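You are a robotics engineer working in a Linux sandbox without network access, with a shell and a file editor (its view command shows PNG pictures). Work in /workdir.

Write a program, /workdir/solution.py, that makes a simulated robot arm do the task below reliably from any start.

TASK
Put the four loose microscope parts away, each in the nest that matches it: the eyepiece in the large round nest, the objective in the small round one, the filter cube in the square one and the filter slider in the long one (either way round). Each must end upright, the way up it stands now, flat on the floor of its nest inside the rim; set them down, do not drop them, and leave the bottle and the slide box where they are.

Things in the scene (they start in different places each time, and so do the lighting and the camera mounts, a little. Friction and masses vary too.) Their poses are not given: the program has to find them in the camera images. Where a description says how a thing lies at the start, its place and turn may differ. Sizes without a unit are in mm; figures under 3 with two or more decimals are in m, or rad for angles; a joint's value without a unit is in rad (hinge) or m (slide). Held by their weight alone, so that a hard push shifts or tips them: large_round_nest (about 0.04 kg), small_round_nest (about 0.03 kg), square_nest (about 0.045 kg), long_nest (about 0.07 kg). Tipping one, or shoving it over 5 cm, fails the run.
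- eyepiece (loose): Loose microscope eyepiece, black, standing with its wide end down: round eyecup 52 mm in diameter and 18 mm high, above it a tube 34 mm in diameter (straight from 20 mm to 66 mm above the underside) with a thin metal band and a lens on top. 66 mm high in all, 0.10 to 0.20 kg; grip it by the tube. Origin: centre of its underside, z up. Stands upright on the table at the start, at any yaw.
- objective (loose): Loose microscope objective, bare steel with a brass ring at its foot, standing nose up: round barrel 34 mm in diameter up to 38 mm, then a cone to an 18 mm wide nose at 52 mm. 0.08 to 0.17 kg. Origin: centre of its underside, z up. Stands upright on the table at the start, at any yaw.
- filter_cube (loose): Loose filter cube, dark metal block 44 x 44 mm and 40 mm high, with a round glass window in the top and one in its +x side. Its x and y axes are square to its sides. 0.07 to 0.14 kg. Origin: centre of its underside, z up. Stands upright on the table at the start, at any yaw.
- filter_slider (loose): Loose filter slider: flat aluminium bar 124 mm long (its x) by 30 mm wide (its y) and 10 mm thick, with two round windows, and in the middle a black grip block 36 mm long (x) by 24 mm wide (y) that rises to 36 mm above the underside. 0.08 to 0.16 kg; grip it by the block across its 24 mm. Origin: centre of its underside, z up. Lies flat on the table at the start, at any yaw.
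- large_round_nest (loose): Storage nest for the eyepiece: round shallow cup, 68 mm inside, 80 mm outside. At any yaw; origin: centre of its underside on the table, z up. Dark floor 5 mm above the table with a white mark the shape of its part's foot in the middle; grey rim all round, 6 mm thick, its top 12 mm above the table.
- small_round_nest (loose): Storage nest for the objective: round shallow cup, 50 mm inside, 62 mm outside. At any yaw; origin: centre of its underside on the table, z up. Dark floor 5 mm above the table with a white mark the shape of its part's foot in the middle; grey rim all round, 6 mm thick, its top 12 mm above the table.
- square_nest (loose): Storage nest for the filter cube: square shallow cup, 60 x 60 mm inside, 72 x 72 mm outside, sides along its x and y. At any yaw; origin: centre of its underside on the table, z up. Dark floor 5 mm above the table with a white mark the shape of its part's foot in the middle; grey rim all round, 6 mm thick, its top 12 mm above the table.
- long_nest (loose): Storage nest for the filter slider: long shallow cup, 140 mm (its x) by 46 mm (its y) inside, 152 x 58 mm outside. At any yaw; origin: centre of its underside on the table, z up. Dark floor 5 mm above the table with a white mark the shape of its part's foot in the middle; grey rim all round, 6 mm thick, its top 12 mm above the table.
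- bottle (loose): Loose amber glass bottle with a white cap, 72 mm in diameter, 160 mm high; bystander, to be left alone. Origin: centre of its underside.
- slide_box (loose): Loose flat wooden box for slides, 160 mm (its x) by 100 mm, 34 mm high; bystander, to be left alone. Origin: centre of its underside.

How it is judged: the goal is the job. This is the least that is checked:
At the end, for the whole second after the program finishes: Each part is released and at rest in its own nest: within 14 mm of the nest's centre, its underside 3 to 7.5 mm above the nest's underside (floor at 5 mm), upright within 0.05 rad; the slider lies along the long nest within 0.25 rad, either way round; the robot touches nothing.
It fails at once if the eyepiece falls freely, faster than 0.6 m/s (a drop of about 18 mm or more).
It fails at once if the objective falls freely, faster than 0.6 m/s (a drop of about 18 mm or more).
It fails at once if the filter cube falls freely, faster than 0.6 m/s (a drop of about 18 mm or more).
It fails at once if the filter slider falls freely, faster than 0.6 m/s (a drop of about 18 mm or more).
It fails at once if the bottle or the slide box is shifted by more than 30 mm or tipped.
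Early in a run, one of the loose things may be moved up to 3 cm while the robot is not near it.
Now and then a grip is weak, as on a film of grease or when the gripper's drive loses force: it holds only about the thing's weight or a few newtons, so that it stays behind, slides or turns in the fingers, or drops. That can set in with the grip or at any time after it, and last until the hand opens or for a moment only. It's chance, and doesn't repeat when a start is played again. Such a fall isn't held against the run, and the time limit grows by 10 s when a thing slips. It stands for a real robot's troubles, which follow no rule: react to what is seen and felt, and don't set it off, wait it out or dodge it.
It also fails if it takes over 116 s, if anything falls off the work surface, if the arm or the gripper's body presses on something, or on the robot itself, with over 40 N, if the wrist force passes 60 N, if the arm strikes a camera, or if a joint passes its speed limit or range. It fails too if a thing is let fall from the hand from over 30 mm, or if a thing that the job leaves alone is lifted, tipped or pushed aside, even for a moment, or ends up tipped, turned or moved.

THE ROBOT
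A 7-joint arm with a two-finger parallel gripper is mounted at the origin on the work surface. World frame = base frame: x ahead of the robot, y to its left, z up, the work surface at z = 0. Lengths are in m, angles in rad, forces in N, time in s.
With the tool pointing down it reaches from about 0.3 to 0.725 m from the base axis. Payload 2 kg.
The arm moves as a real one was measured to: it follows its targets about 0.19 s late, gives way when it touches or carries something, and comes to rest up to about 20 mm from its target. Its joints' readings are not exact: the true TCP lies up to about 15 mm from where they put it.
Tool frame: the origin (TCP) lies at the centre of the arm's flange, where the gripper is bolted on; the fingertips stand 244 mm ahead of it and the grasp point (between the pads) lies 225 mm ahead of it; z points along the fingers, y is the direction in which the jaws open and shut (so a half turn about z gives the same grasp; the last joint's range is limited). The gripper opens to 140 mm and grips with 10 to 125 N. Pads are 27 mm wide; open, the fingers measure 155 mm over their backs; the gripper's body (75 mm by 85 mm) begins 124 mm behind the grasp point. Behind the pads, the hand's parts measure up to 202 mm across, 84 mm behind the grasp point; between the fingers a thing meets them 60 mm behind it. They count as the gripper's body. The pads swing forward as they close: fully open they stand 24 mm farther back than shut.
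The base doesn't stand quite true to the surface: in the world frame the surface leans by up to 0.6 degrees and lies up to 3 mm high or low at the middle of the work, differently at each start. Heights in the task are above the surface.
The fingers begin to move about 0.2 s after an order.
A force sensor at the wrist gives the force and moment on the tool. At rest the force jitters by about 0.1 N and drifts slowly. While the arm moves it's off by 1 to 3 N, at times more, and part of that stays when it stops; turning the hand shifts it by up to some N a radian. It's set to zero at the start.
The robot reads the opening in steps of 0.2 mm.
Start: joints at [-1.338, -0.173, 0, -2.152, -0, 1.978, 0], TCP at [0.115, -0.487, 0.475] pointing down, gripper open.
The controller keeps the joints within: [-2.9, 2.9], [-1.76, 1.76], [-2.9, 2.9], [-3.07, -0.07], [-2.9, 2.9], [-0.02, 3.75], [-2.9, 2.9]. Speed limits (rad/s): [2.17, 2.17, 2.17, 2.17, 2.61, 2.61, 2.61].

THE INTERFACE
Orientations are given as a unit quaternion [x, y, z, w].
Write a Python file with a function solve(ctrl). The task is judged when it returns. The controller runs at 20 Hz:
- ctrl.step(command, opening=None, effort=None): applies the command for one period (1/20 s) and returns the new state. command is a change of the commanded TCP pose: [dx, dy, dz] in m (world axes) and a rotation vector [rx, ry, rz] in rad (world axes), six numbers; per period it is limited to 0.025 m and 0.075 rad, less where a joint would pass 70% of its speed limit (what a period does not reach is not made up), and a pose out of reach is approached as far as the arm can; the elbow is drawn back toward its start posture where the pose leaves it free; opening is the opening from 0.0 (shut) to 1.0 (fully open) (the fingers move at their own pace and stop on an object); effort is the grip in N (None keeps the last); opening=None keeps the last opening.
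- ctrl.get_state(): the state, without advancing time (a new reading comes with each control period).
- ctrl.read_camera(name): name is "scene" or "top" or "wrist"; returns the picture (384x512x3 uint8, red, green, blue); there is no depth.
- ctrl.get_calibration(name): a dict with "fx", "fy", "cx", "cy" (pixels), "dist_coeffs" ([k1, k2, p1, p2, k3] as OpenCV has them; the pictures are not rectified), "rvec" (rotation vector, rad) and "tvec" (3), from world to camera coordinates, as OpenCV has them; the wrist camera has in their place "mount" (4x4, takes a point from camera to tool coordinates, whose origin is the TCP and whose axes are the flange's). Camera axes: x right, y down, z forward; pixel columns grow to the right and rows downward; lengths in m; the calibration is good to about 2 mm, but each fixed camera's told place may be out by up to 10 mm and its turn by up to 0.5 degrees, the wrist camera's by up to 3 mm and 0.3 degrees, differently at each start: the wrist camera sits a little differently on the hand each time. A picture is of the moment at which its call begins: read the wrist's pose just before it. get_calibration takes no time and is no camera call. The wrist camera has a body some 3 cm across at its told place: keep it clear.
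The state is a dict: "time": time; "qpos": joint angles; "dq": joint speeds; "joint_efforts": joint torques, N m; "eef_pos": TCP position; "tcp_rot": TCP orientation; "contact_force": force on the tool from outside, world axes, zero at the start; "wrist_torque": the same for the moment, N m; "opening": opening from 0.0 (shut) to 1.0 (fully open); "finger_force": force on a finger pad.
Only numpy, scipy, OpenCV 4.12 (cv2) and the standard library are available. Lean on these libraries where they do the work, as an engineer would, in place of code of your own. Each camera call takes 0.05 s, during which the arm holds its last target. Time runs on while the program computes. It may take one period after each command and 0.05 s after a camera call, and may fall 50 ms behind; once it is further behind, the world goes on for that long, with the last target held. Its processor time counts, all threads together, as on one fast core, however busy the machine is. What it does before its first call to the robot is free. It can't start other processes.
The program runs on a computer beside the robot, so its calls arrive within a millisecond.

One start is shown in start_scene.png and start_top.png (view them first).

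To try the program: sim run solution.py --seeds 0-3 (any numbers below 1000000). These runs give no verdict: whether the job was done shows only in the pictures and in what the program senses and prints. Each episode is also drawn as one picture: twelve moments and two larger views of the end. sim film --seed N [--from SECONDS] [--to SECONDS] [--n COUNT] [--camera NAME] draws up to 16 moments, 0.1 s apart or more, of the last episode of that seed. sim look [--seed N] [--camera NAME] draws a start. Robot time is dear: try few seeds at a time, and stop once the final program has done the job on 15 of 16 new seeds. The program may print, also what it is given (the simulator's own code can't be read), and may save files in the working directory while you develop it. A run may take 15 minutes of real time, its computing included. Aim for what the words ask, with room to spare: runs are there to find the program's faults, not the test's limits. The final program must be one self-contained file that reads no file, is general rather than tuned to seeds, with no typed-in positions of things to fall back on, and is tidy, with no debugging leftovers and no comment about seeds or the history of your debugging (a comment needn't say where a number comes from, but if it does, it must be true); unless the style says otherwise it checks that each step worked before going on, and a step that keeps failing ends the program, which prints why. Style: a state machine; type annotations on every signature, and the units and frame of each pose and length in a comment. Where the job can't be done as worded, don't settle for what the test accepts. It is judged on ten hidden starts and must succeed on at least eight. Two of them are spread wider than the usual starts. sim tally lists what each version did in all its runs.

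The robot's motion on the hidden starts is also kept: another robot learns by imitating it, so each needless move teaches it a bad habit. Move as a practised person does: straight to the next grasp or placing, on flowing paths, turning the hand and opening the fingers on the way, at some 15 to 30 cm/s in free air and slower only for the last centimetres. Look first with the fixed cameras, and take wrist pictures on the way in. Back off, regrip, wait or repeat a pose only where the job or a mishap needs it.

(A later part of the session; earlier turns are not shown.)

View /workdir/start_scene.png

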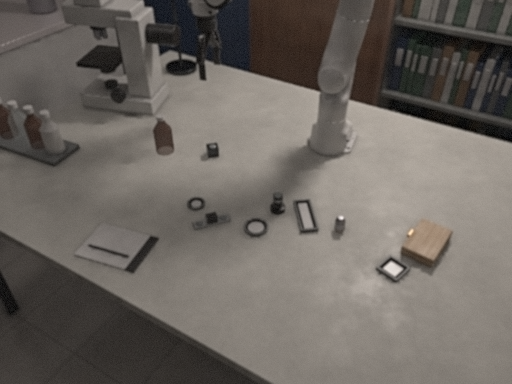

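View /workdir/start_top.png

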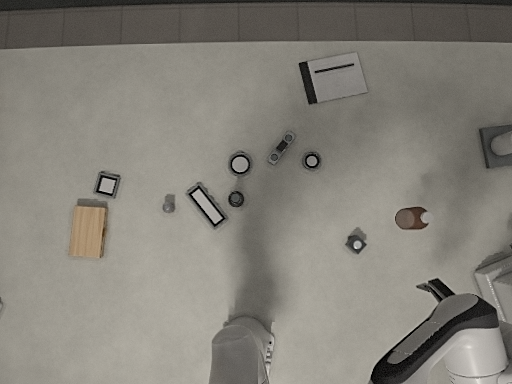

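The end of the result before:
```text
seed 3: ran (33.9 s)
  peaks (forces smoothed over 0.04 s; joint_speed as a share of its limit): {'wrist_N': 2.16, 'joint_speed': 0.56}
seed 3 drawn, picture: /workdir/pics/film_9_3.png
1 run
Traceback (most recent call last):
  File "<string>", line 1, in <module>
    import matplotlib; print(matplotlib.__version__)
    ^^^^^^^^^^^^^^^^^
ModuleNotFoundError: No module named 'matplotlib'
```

```bash
cd /workdir; cat > dev/plot.py <<'E'
import numpy as np,cv2
COL=[(0,0,220),(0,160,0),(220,0,0),(0,0,0),(200,0,200),(0,160,200),(160,160,0)]
def plot(fn,panels,W=1800,H=230):
    out=[]
    for title,t,Y in panels:
        Y=np.asarray(Y,float).reshape(len(t),-1); im=np.full((H,W,3),255,np.uint8)
        lo,hi=np.nanmin(Y),np.nanmax(Y); hi+=1e-9; t=np.asarray(t)
        fx=lambda x:50+(x-t[0])/(t[-1]-t[0])*(W-60); fy=lambda y:H-15-(y-lo)/(hi-lo)*(H-30)
        st=10**np.floor(np.log10((hi-lo)/2)); st*= 2 if (hi-lo)/st>10 else 1
        for y in np.arange(np.ceil(lo/st)*st,hi,st):
            cv2.line(im,(50,int(fy(y))),(W,int(fy(y))),(220,)*3); cv2.putText(im,f'{y:.3g}' if abs(y)>1e-9 else '0',(0,int(fy(y))+4),0,.4,(0,0,0))
        for x in range(int(np.ceil(t[0])),int(t[-1])+1):
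            cv2.line(im,(int(fx(x)),0),(int(fx(x)),H),(230,)*3); cv2.putText(im,str(x),(int(fx(x)),H-2),0,.35,(0,0,0))
        for k in range(Y.shape[1]):
            cv2.polylines(im,[np.c_[fx(t),fy(np.nan_to_num(Y[:,k]))].astype(np.int32)],False,COL[k%7],1,cv2.LINE_AA)
        cv2.putText(im,title,(60,14),0,.5,(0,0,0)); out.append(im)
    cv2.imwrite(fn,np.vstack(out))
E
cd dev; python3 -c "
import pickle,numpy as np,cv2
from plot import plot
from scipy.spatial.transform import Rotation as Ro
D=pickle.load(open('exp1.pkl','rb'));L=D['log'];g=lambda k:np.array([l[k] for l in L])
t=g('time');cp=g('cp');p=g('eef_pos')
cd=np.stack([np.interp(t-.17,t,cp[:,i]) for i in range(3)],1)
cr=Ro.from_quat(g('cr'));r=Ro.from_quat(g('tcp_rot'))
from scipy.spatial.transform import Slerp
crd=Slerp(t,cr)(np.clip(t-.17,t[0],t[-1]))
tip=p+r.apply([0,0,.225])-cd-crd.apply([0,0,.225])
plot('../pics/p.png',[('cmd',t,cp),('err vs delayed mm',t,(p-cd)*1e3),('rot err deg',t,np.degrees((r*crd.inv()).as_rotvec())),('tip err',t,tip*1e3),('F',t,g('contact_force')),('open',t,np.c_[g('opening'),g('op')]),('dq',t,g('dq'))])
P=D['pics'];print(len(P))
idx=list(range(10,len(P),3))[:20]
ims=[P[i][1].copy() for i in idx]
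for im,i in zip(ims,idx): cv2.putText(im,f'{i} z{P[i][0][\"eef_pos\"][2]-.244:.3f}',(5,15),0,.5,(255,255,0))
cv2.imwrite('../pics/z.png',np.vstack([np.hstack(ims[r*4:r*4+4]) for r in range(5)])[...,::-1])
"
```

View /workdir/pics/p.png

View /workdir/pics/z.png

```text
65
Traceback (most recent call last):
  File "<string>", line 17, in <module>
    cv2.imwrite('../pics/z.png',np.vstack([np.hstack(ims[r*4:r*4+4]) for r in range(5)])[...,::-1])
                                ~~~~~~~~~^^^^^^^^^^^^^^^^^^^^^^^^^^^^^^^^^^^^^^^^^^^^^^^
ValueError: all the input array dimensions except for the concatenation axis must match exactly, but along dimension 1, the array at index 0 has size 2048 and the array at index 4 has size 1536
```

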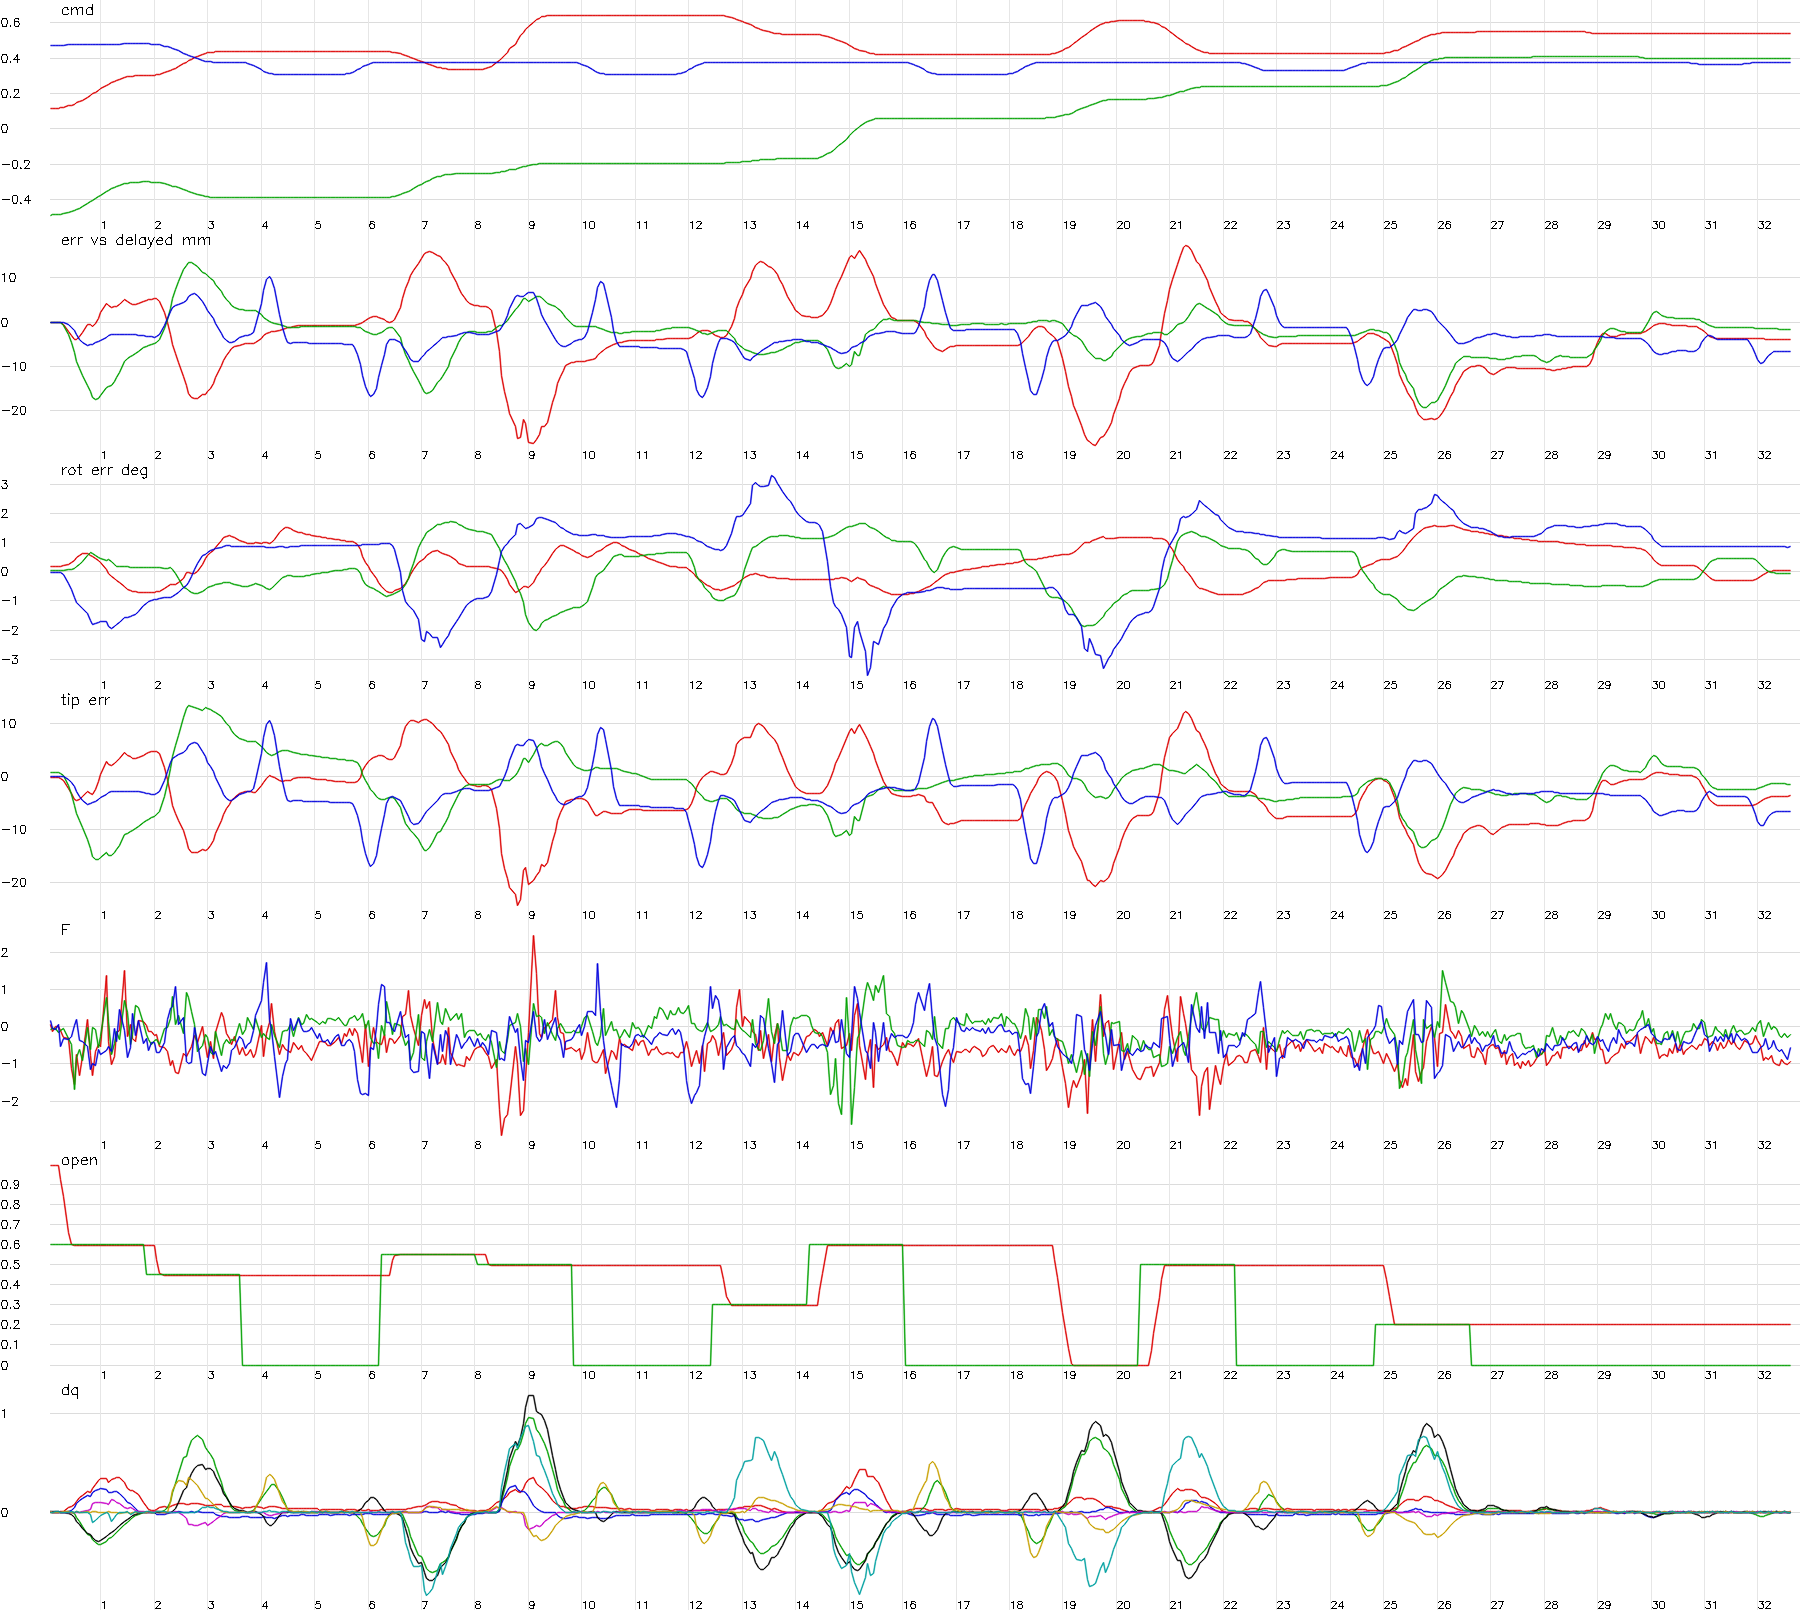

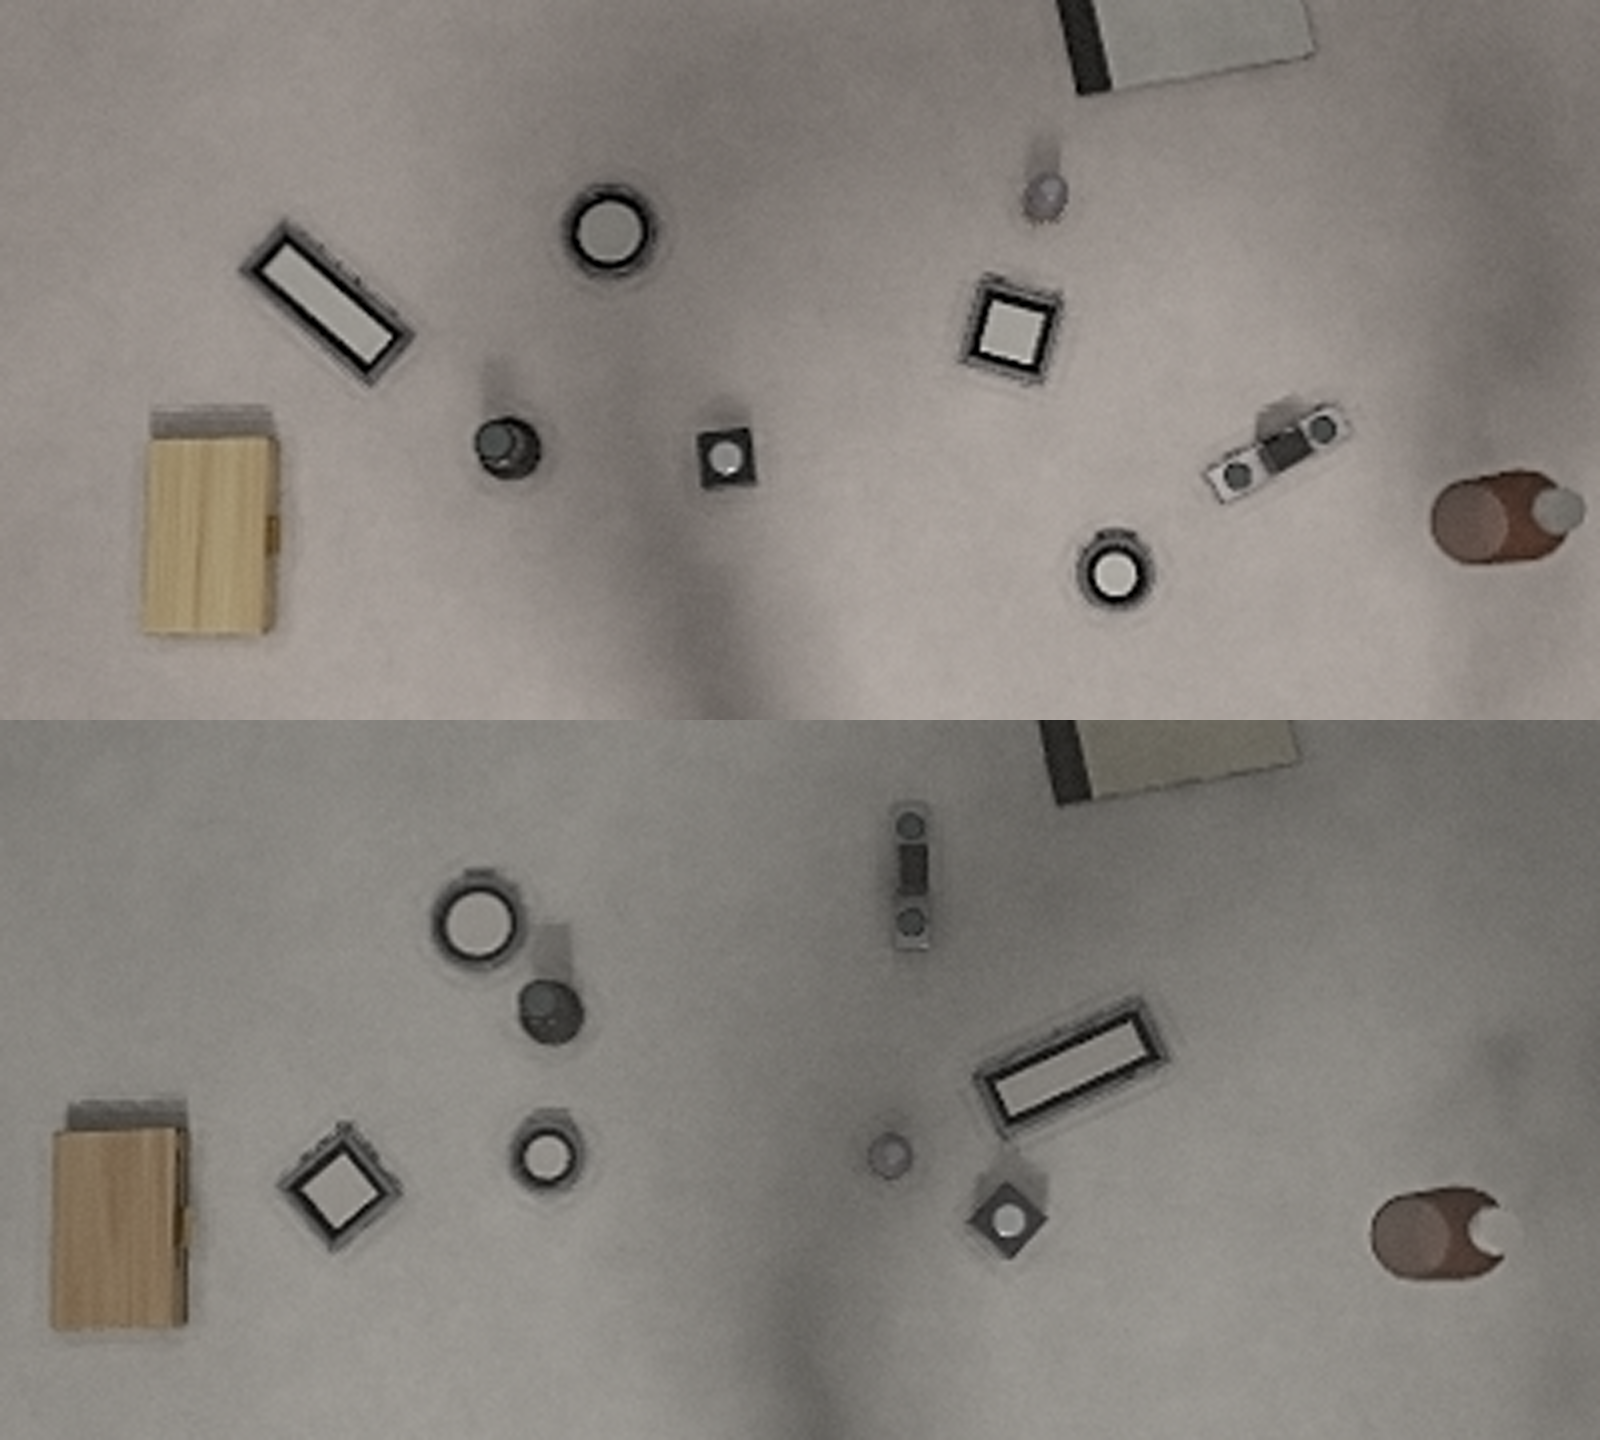

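```bash
cd /workdir/dev; python3 -c "
import pickle,numpy as np,cv2
D=pickle.load(open('exp1.pkl','rb'))
P=D['pics'];print(len(P))
idx=[7,9,14,17,19,22,26,30,32,35,39,43,45,47,49,53,57,60,62,64]
ims=[P[i][1].copy() for i in idx]
for im,i in zip(ims,idx): cv2.putText(im,f'{i} z{P[i][0][\"eef_pos\"][2]-.244:.3f} o{P[i][0][\"opening\"]:.2f}',(5,15),0,.5,(255,255,0))
cv2.imwrite('../pics/z.png',np.vstack([np.hstack(ims[r*4:r*4+4]) for r in range(5)])[...,::-1])
"
```

View /workdir/pics/z.png

```text
65
```

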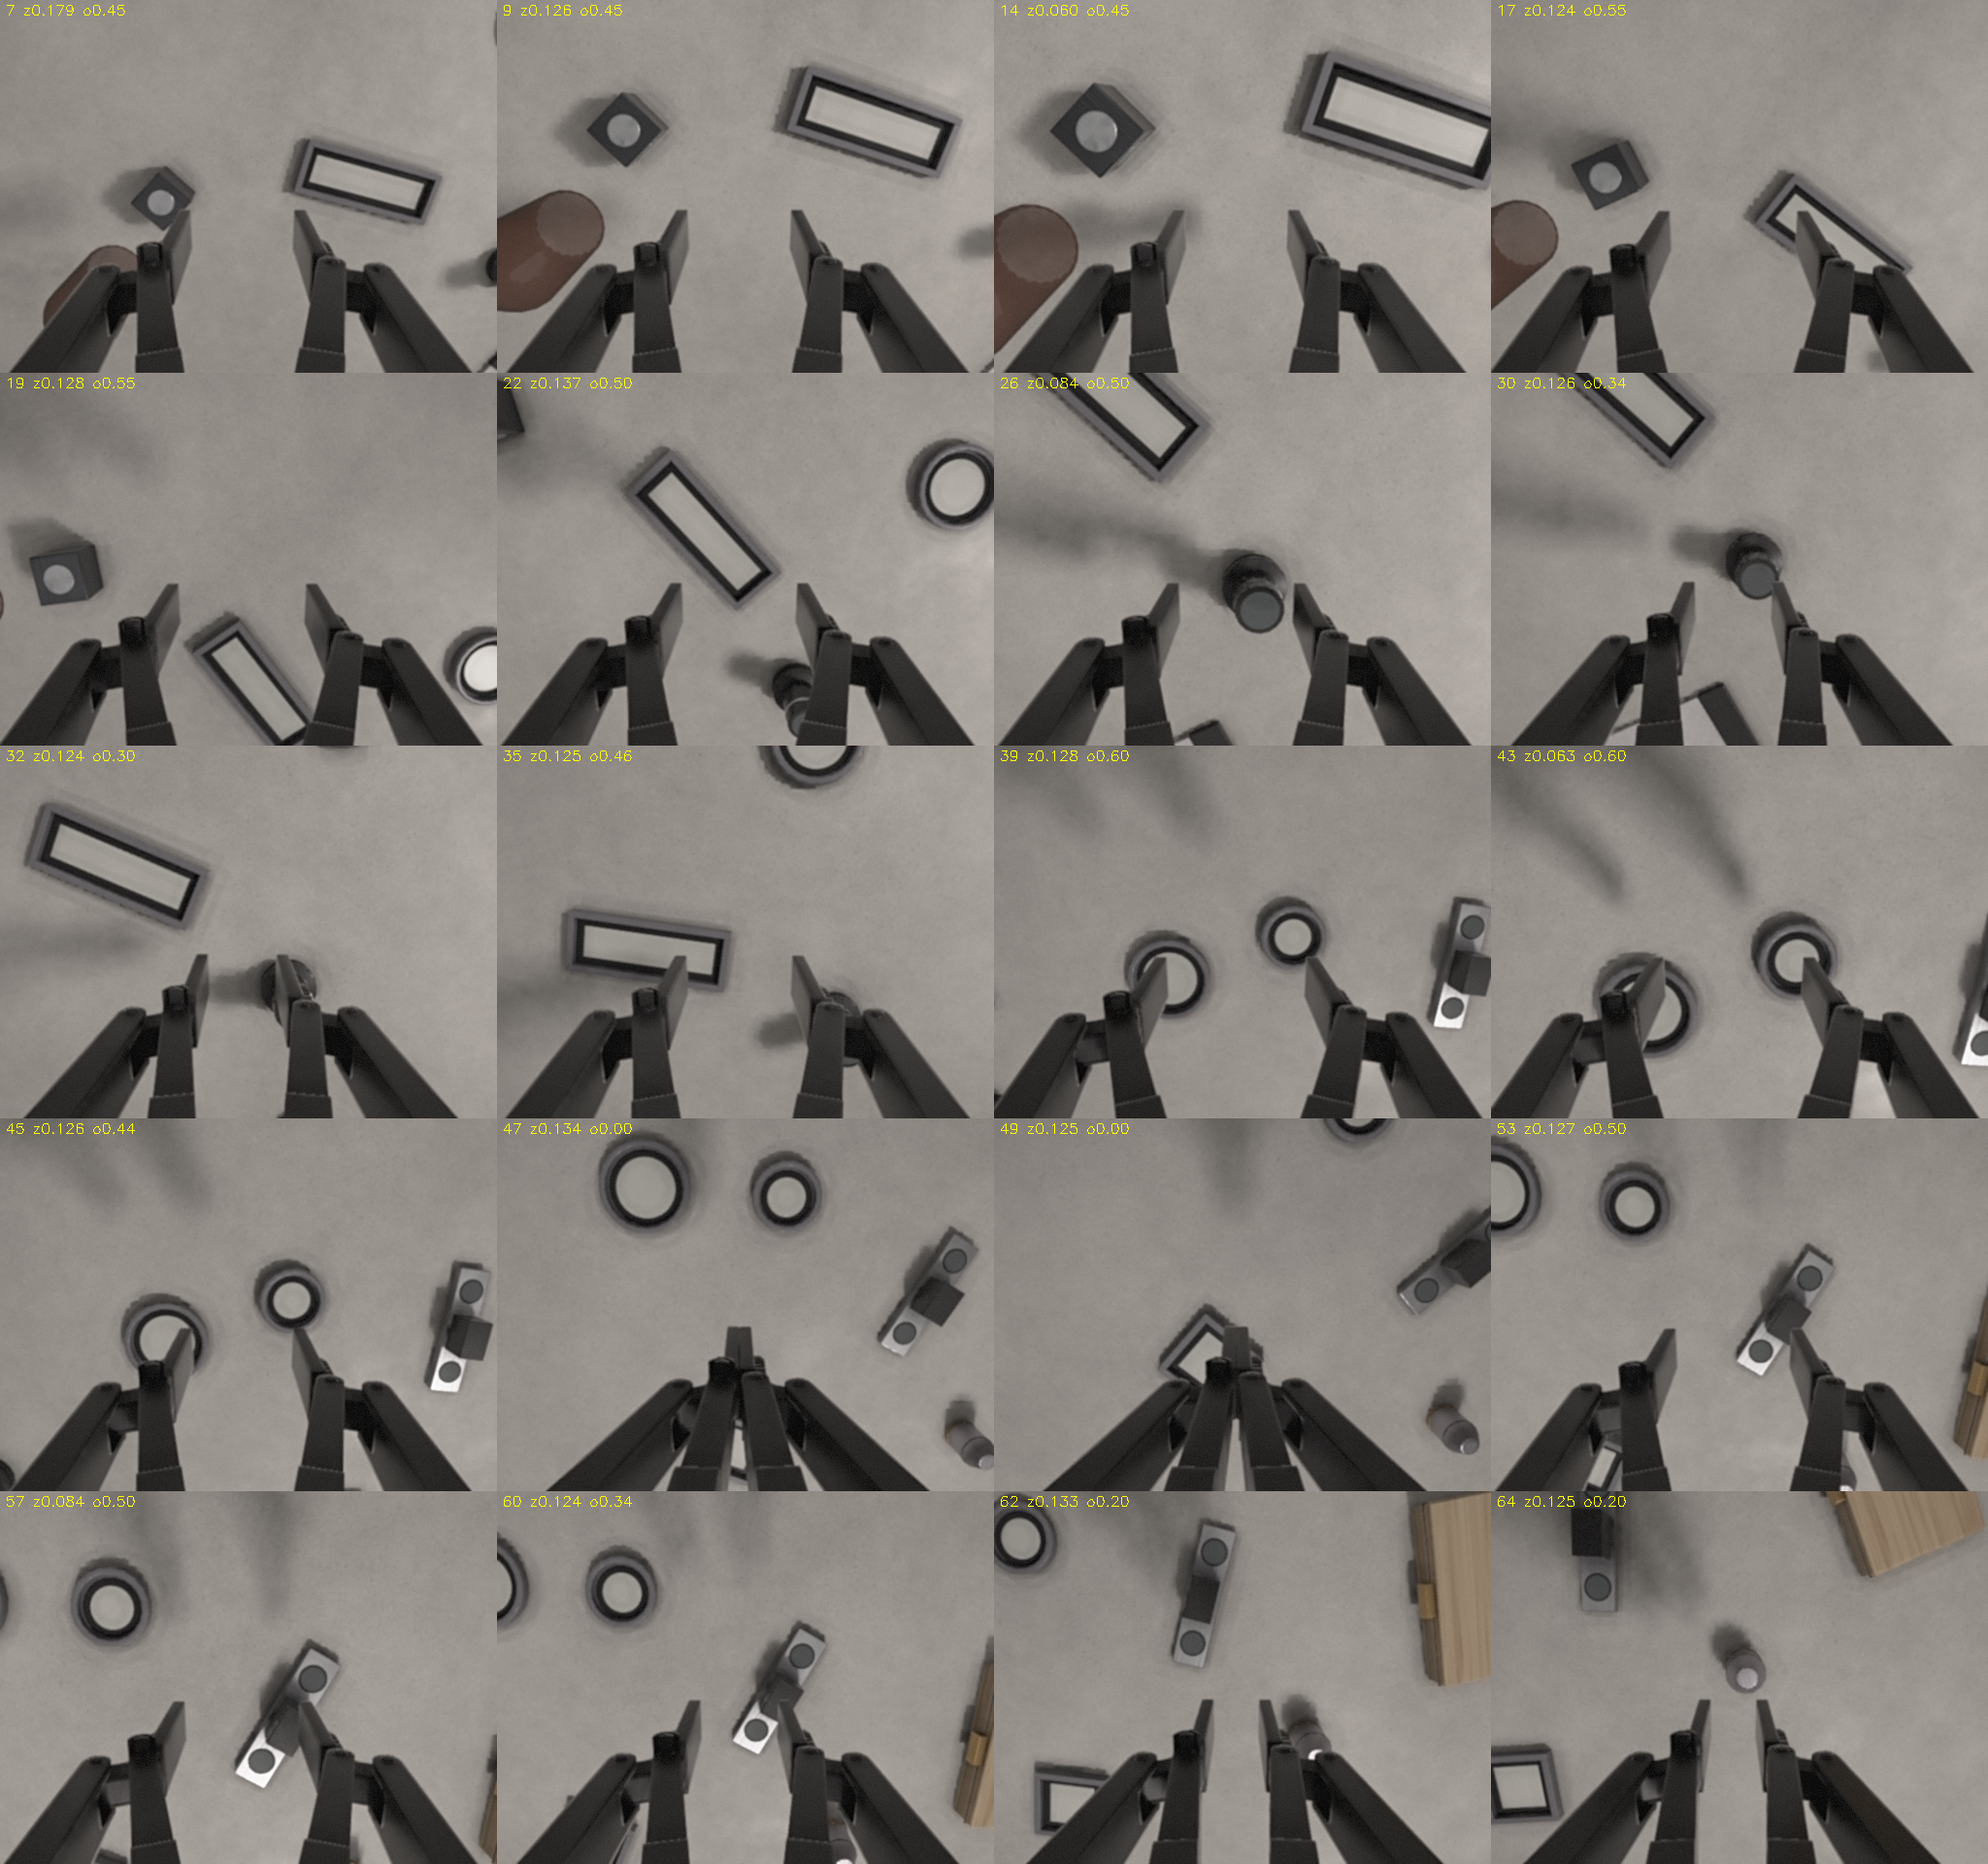

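```bash
cd /workdir/dev; python3 -c "
import pickle,numpy as np,cv2
D=pickle.load(open('exp1.pkl','rb'))
P=D['pics']
C=[(26,270,225),(28,270,225),(23,280,260),(64,262,180),(49,470,315),(63,270,200),(14,105,135),(19,65,205),(57,295,230),(62,215,105),(57,115,120),(14,400,110)]
ims=[]
for i,u,v in C:
    im=cv2.getRectSubPix(P[i][1],(160,160),(u,v)); ims.append(cv2.resize(cv2.convertScaleAbs(im,alpha=1.4),None,fx=3,fy=3,interpolation=cv2.INTER_CUBIC))
cv2.imwrite('../pics/z.png',np.vstack([np.hstack(ims[r*4:r*4+4]) for r in range(3)])[...,::-1])
S=[pickle.load(open(f'start{i}.pkl','rb')) for i in range(8)]
ims=[np.hstack([cv2.resize(cv2.convertScaleAbs(s['wrist'][210:310,a:a+100],alpha=1.5),None,fx=4,fy=4,interpolation=cv2.INTER_CUBIC) for a in (50,360)]) for s in S[:6]]
cv2.imwrite('../pics/z2.png',np.vstack([np.hstack(ims[r*2:r*2+2]) for r in range(3)])[...,::-1])
for s in S: print(s['c_wrist']['mount'][:3].round(4).ravel(), s['c_wrist']['cx'])
"
```

View /workdir/pics/z.png

View /workdir/pics/z2.png

```text
[-1.300e-03  9.687e-01  2.482e-01 -8.200e-02 -1.000e+00 -1.200e-03
 -7.000e-04 -2.000e-03 -3.000e-04 -2.482e-01  9.687e-01  1.970e-02] 251.8487010563468
[-1.300e-03  9.687e-01  2.482e-01 -8.200e-02 -1.000e+00 -1.200e-03
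 -7.000e-04 -2.000e-03 -3.000e-04 -2.482e-01  9.687e-01  1.970e-02] 251.8487010563468
[-1.300e-03  9.687e-01  2.482e-01 -8.200e-02 -1.000e+00 -1.200e-03
 -7.000e-04 -2.000e-03 -3.000e-04 -2.482e-01  9.687e-01  1.970e-02] 251.8487010563468
[-1.300e-03  9.687e-01  2.482e-01 -8.200e-02 -1.000e+00 -1.200e-03
 -7.000e-04 -2.000e-03 -3.000e-04 -2.482e-01  9.687e-01  1.970e-02] 251.8487010563468
[-1.300e-03  9.687e-01  2.482e-01 -8.200e-02 -1.000e+00 -1.200e-03
 -7.000e-04 -2.000e-03 -3.000e-04 -2.482e-01  9.687e-01  1.970e-02] 251.8487010563468
[-1.300e-03  9.687e-01  2.482e-01 -8.200e-02 -1.000e+00 -1.200e-03
 -7.000e-04 -2.000e-03 -3.000e-04 -2.482e-01  9.687e-01  1.970e-02] 251.8487010563468
[-1.300e-03  9.687e-01  2.482e-01 -8.200e-02 -1.000e+00 -1.200e-03
 -7.000e-04 -2.000e-03 -3.000e-04 -2.482e-01  9.687e-01  1.970e-02] 251.8487010563468
[-1.300e-03  9.687e-01  2.482e-01 -8.200e-02 -1.000e+00 -1.200e-03
 -7.000e-04 -2.000e-03 -3.000e-04 -2.482e-01  9.687e-01  1.970e-02] 251.8487010563468
```

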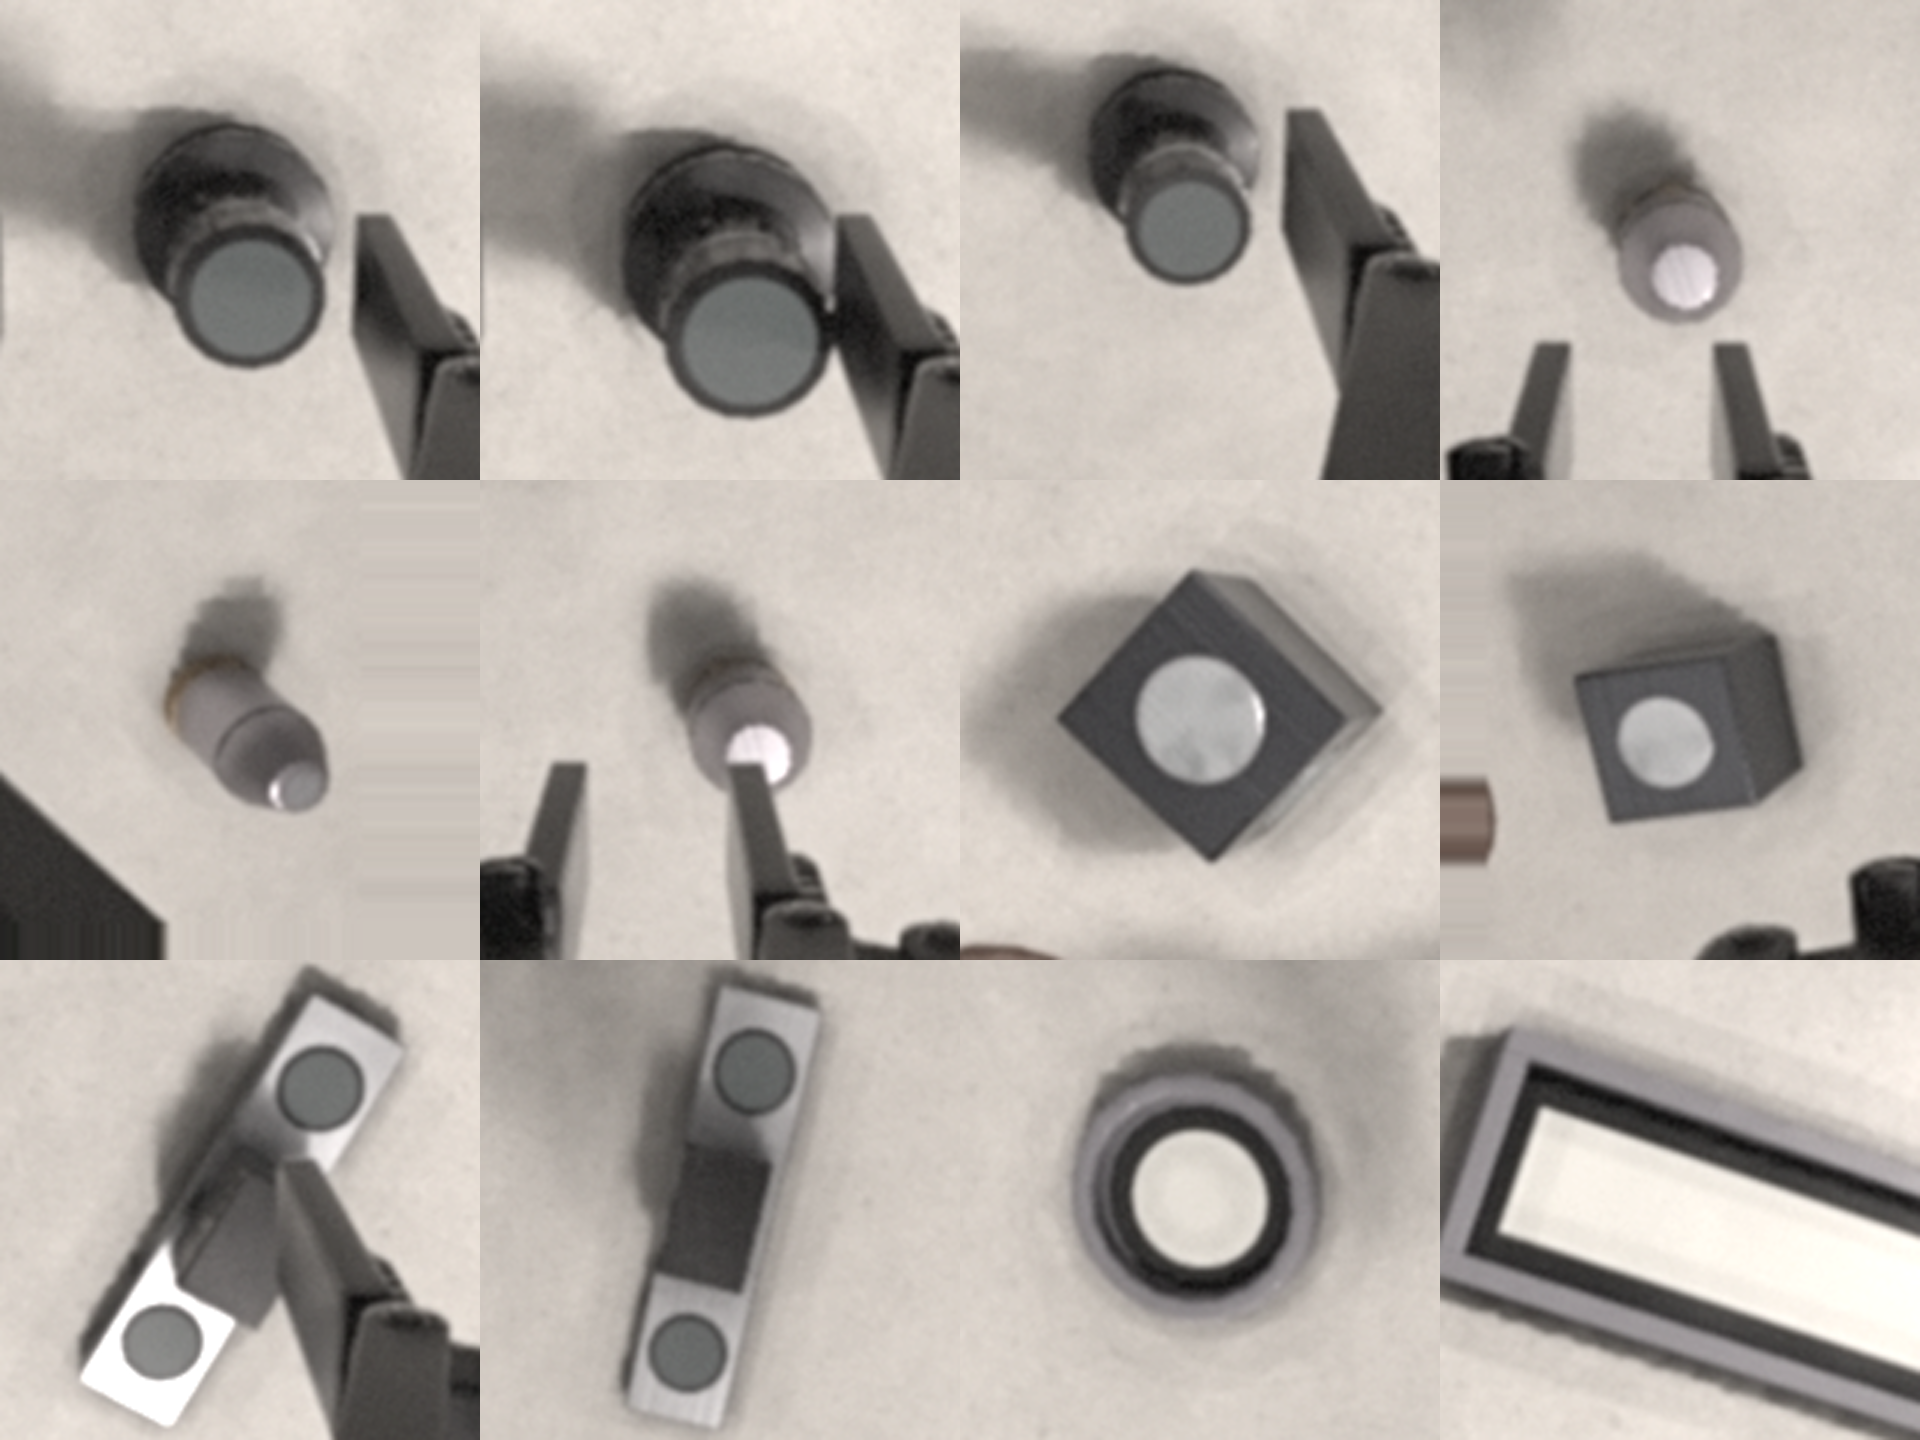

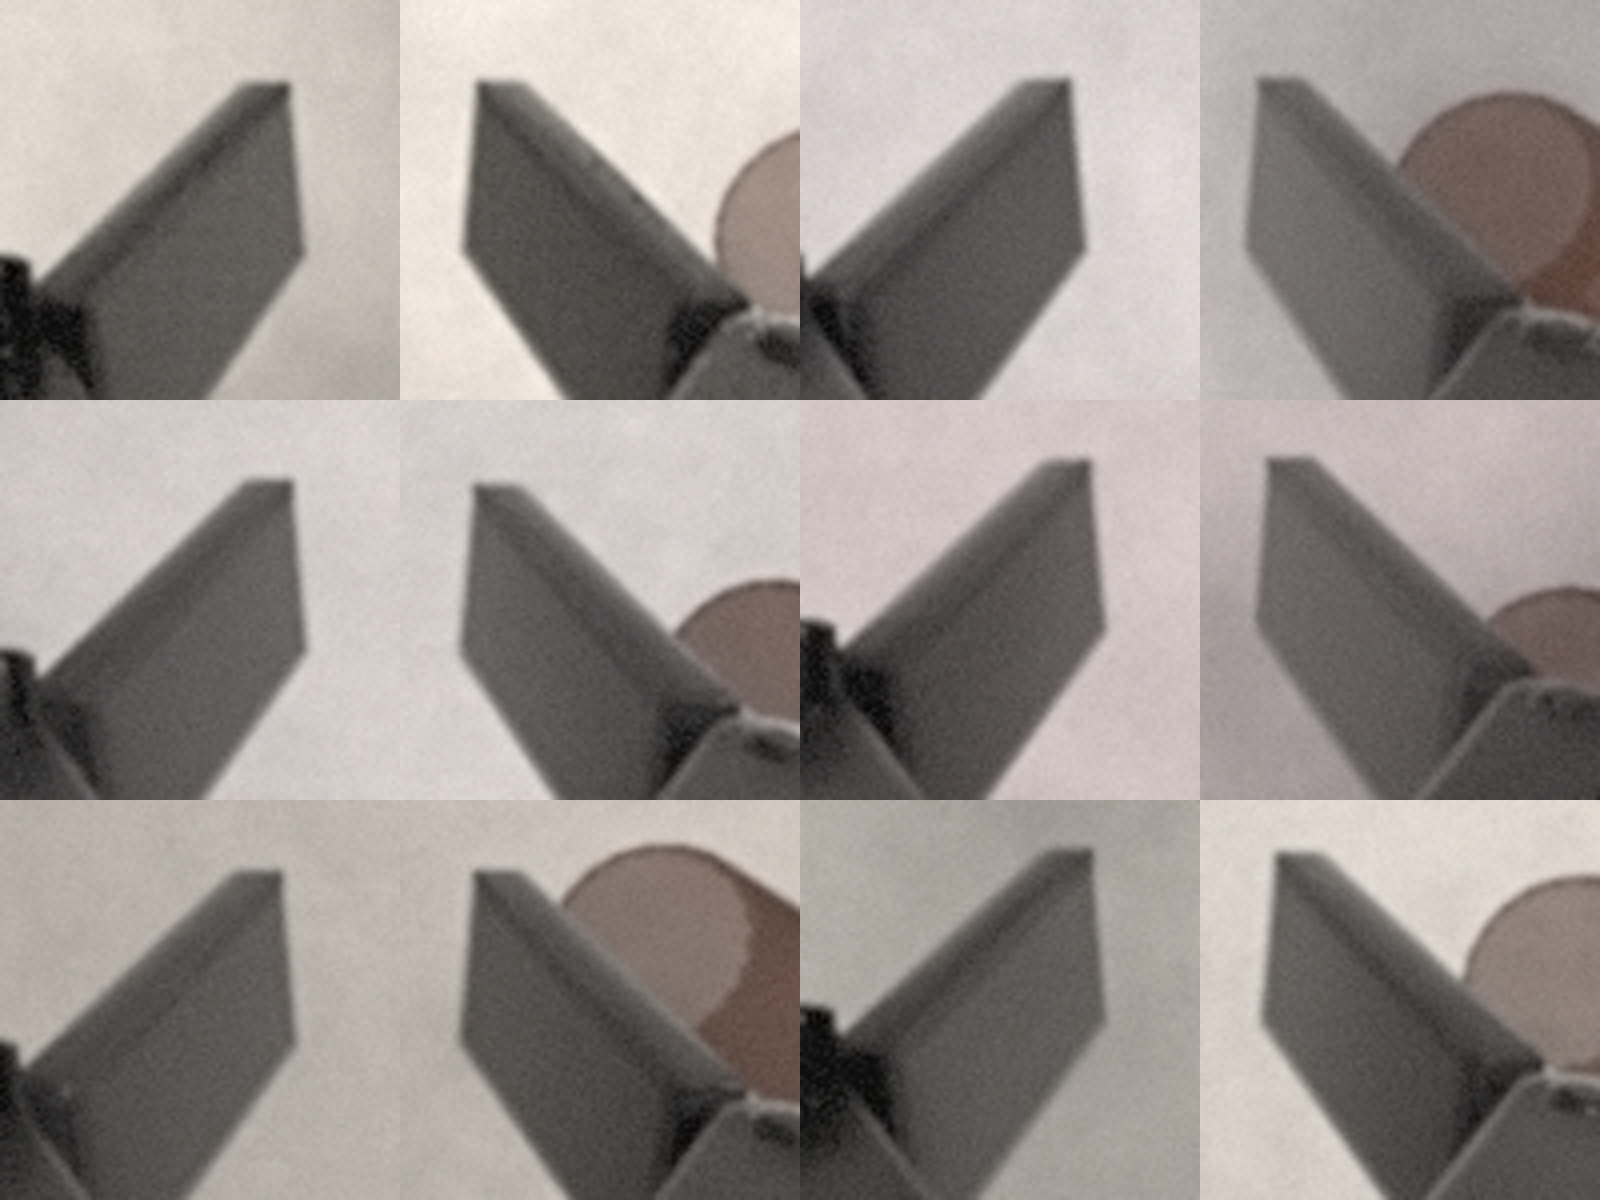

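```bash
cd /workdir/dev; cat > ident.py <<'E'
import pickle,numpy as np,cv2
from plot import plot
from scipy.spatial.transform import Rotation as Ro
from scipy.optimize import least_squares
DH=[(0,.333,0),(0,0,-np.pi/2),(0,.316,np.pi/2),(.0825,0,np.pi/2),(-.0825,.384,-np.pi/2),(0,0,np.pi/2),(.088,.107,np.pi/2)]
def fk(q):
    T=np.eye(4);Z=[];O=[]
    for (a,d,al),t in zip(DH,q):
        ca,sa,c,s=np.cos(al),np.sin(al),np.cos(t),np.sin(t)
        T=T@np.array([[c,-s,0,a],[s*ca,c*ca,-sa,-d*sa],[s*sa,c*sa,ca,d*ca],[0,0,0,1]]);Z.append(T[:3,2]);O.append(T[:3,3])
    Z=np.array(Z);O=np.array(O)
    return T,np.vstack([np.cross(Z,T[:3,3]-O).T,Z.T])
if __name__=='__main__':
    D=pickle.load(open('exp1.pkl','rb'));L=D['log'];g=lambda k:np.array([l[k] for l in L])
    t=g('time');q=g('qpos');dq=g('dq')
    F=[fk(x) for x in q];J=np.array([f[1] for f in F])
    print(np.abs(np.array([f[0][:3,3] for f in F])-g('eef_pos')).max(0), (Ro.from_matrix(F[50][0][:3,:3]).inv()*Ro.from_quat(L[50]['tcp_rot'])).as_rotvec())
    e=np.c_[g('cp')-g('eef_pos'),(Ro.from_quat(g('cr'))*Ro.from_quat(g('tcp_rot')).inv()).as_rotvec()]
    ddq=np.gradient(dq,t,axis=0)
    W=np.array([1,1,1,.25,.25,.25])*1e3
    # held friction state
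    def fs(w):
        s=np.zeros(7);S=[]
        for d in np.diff(q,axis=0,prepend=q[:1]):
            s=s+(np.sign(d)-s)*(1-np.exp(-np.abs(d)/w));S.append(s)
        return np.array(S)
    for w in (3e-4,1e-3,3e-3):
        S=fs(w)
        A=np.concatenate([J*dq[:,None],J*S[:,None],J,J*ddq[:,None]],2)
        x=np.linalg.lstsq((A*W[None,:,None]).reshape(-1,28),(e*W).ravel(),rcond=1e-6)[0]
        r=(e-A@x)*W;print(w,x.reshape(4,7).round(4),r.std(0))
    def pred(p):
        Kq=np.exp(p[:7]);Kx=np.exp(np.repeat(p[7:9],3));Dq=p[9:16];Dx=np.repeat(p[16:18],3);f=p[18:25];c=p[25:32]
        K=np.diag(Kq)+np.einsum('nij,i,nik->njk',J,Kx,J);Dm=np.diag(Dq)+np.einsum('nij,i,nik->njk',J,Dx,J)
        tau=np.einsum('njk,nk->nj',Dm,dq)+f*S+c
        return np.einsum('nij,nj->ni',J,np.linalg.solve(K,tau[...,None])[...,0]+p[32]*dq+p[33]*ddq)
    S=fs(1e-3)
    p0=np.r_[np.log([40,30,50,25,35,25,10,750,15]),4,6,5,5,3,2,1,37,2,[.5]*7,[0]*7,.05,0]
    s=least_squares(lambda p:np.r_[((e-pred(p))*W).ravel(),(p-p0)[:9]*3],p0);p=s.x
    print(np.exp(p[:9]).round(1),p[9:18].round(1),p[18:25].round(2),p[25:].round(3),((e-pred(p))*W).std(0))
    plot('../pics/p.png',[('res',t,r),('res2',t,(e-pred(p))*W),('dq',t,np.clip(dq,-.1,.1)),('q',t,q)])
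E
python3 ident.py; python3 -c "
import cv2;print(cv2.imread('../pics/look_1.png').shape)"
```

View /workdir/pics/p.png

```text
[1.19844607e-06 9.49760394e-07 3.39999978e-05] [1.80020929e-15 1.50053581e-16 2.23108478e-16]
0.0003 [[ 0.1797  0.2565  0.1697  0.2525  0.1949  0.3168  0.1909]
 [ 0.0049  0.0024  0.0007  0.0016  0.0112  0.0063  0.0232]
 [-0.0055  0.002   0.004   0.0121 -0.0058 -0.0092  0.0082]
 [ 0.0126  0.0239  0.0185  0.0172  0.0109  0.0172  0.0106]] [5.2826878  3.52450948 4.40537566 1.70939774 2.80916161 2.70197002]
0.001 [[ 0.1843  0.2596  0.1683  0.2548  0.225   0.3189  0.196 ]
 [ 0.0011  0.0014  0.0004  0.0005  0.0083  0.0049  0.0204]
 [-0.0032  0.0019  0.0048  0.0118 -0.0054 -0.0089  0.0075]
 [ 0.0126  0.024   0.0188  0.0174  0.0127  0.0176  0.0109]] [5.30306456 3.59660903 4.39372154 1.92599437 2.88181461 2.72322251]
0.003 [[ 1.871e-01  2.614e-01  1.695e-01  2.556e-01  2.412e-01  3.210e-01
   1.989e-01]
 [-4.200e-03  7.000e-04  1.000e-04  1.000e-04  7.000e-03  4.000e-03
   1.880e-02]
 [ 2.300e-03  1.800e-03  4.100e-03  1.160e-02 -5.100e-03 -8.800e-03
   7.400e-03]
 [ 1.240e-02  2.410e-02  1.910e-02  1.750e-02  1.470e-02  1.790e-02
   1.140e-02]] [5.31337353 3.61382634 4.37933382 2.07529869 2.93429754 2.78191815]
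[ 93.7  28.3  56.1   8.   58.2  36.6   2.6 818.8  27.2] [18.5  7.4 -0.2  3.2  1.8  1.7  0.4 13.5  1.2] [1.87 0.99 0.26 0.88 1.11 0.75 0.56] [-3.757 -1.283  1.654  1.939 -0.391  0.068  0.108  0.144  0.019] [4.33201454 2.97428403 4.10363134 1.86752709 2.00658733 2.95891052]
(384, 512, 3)
```

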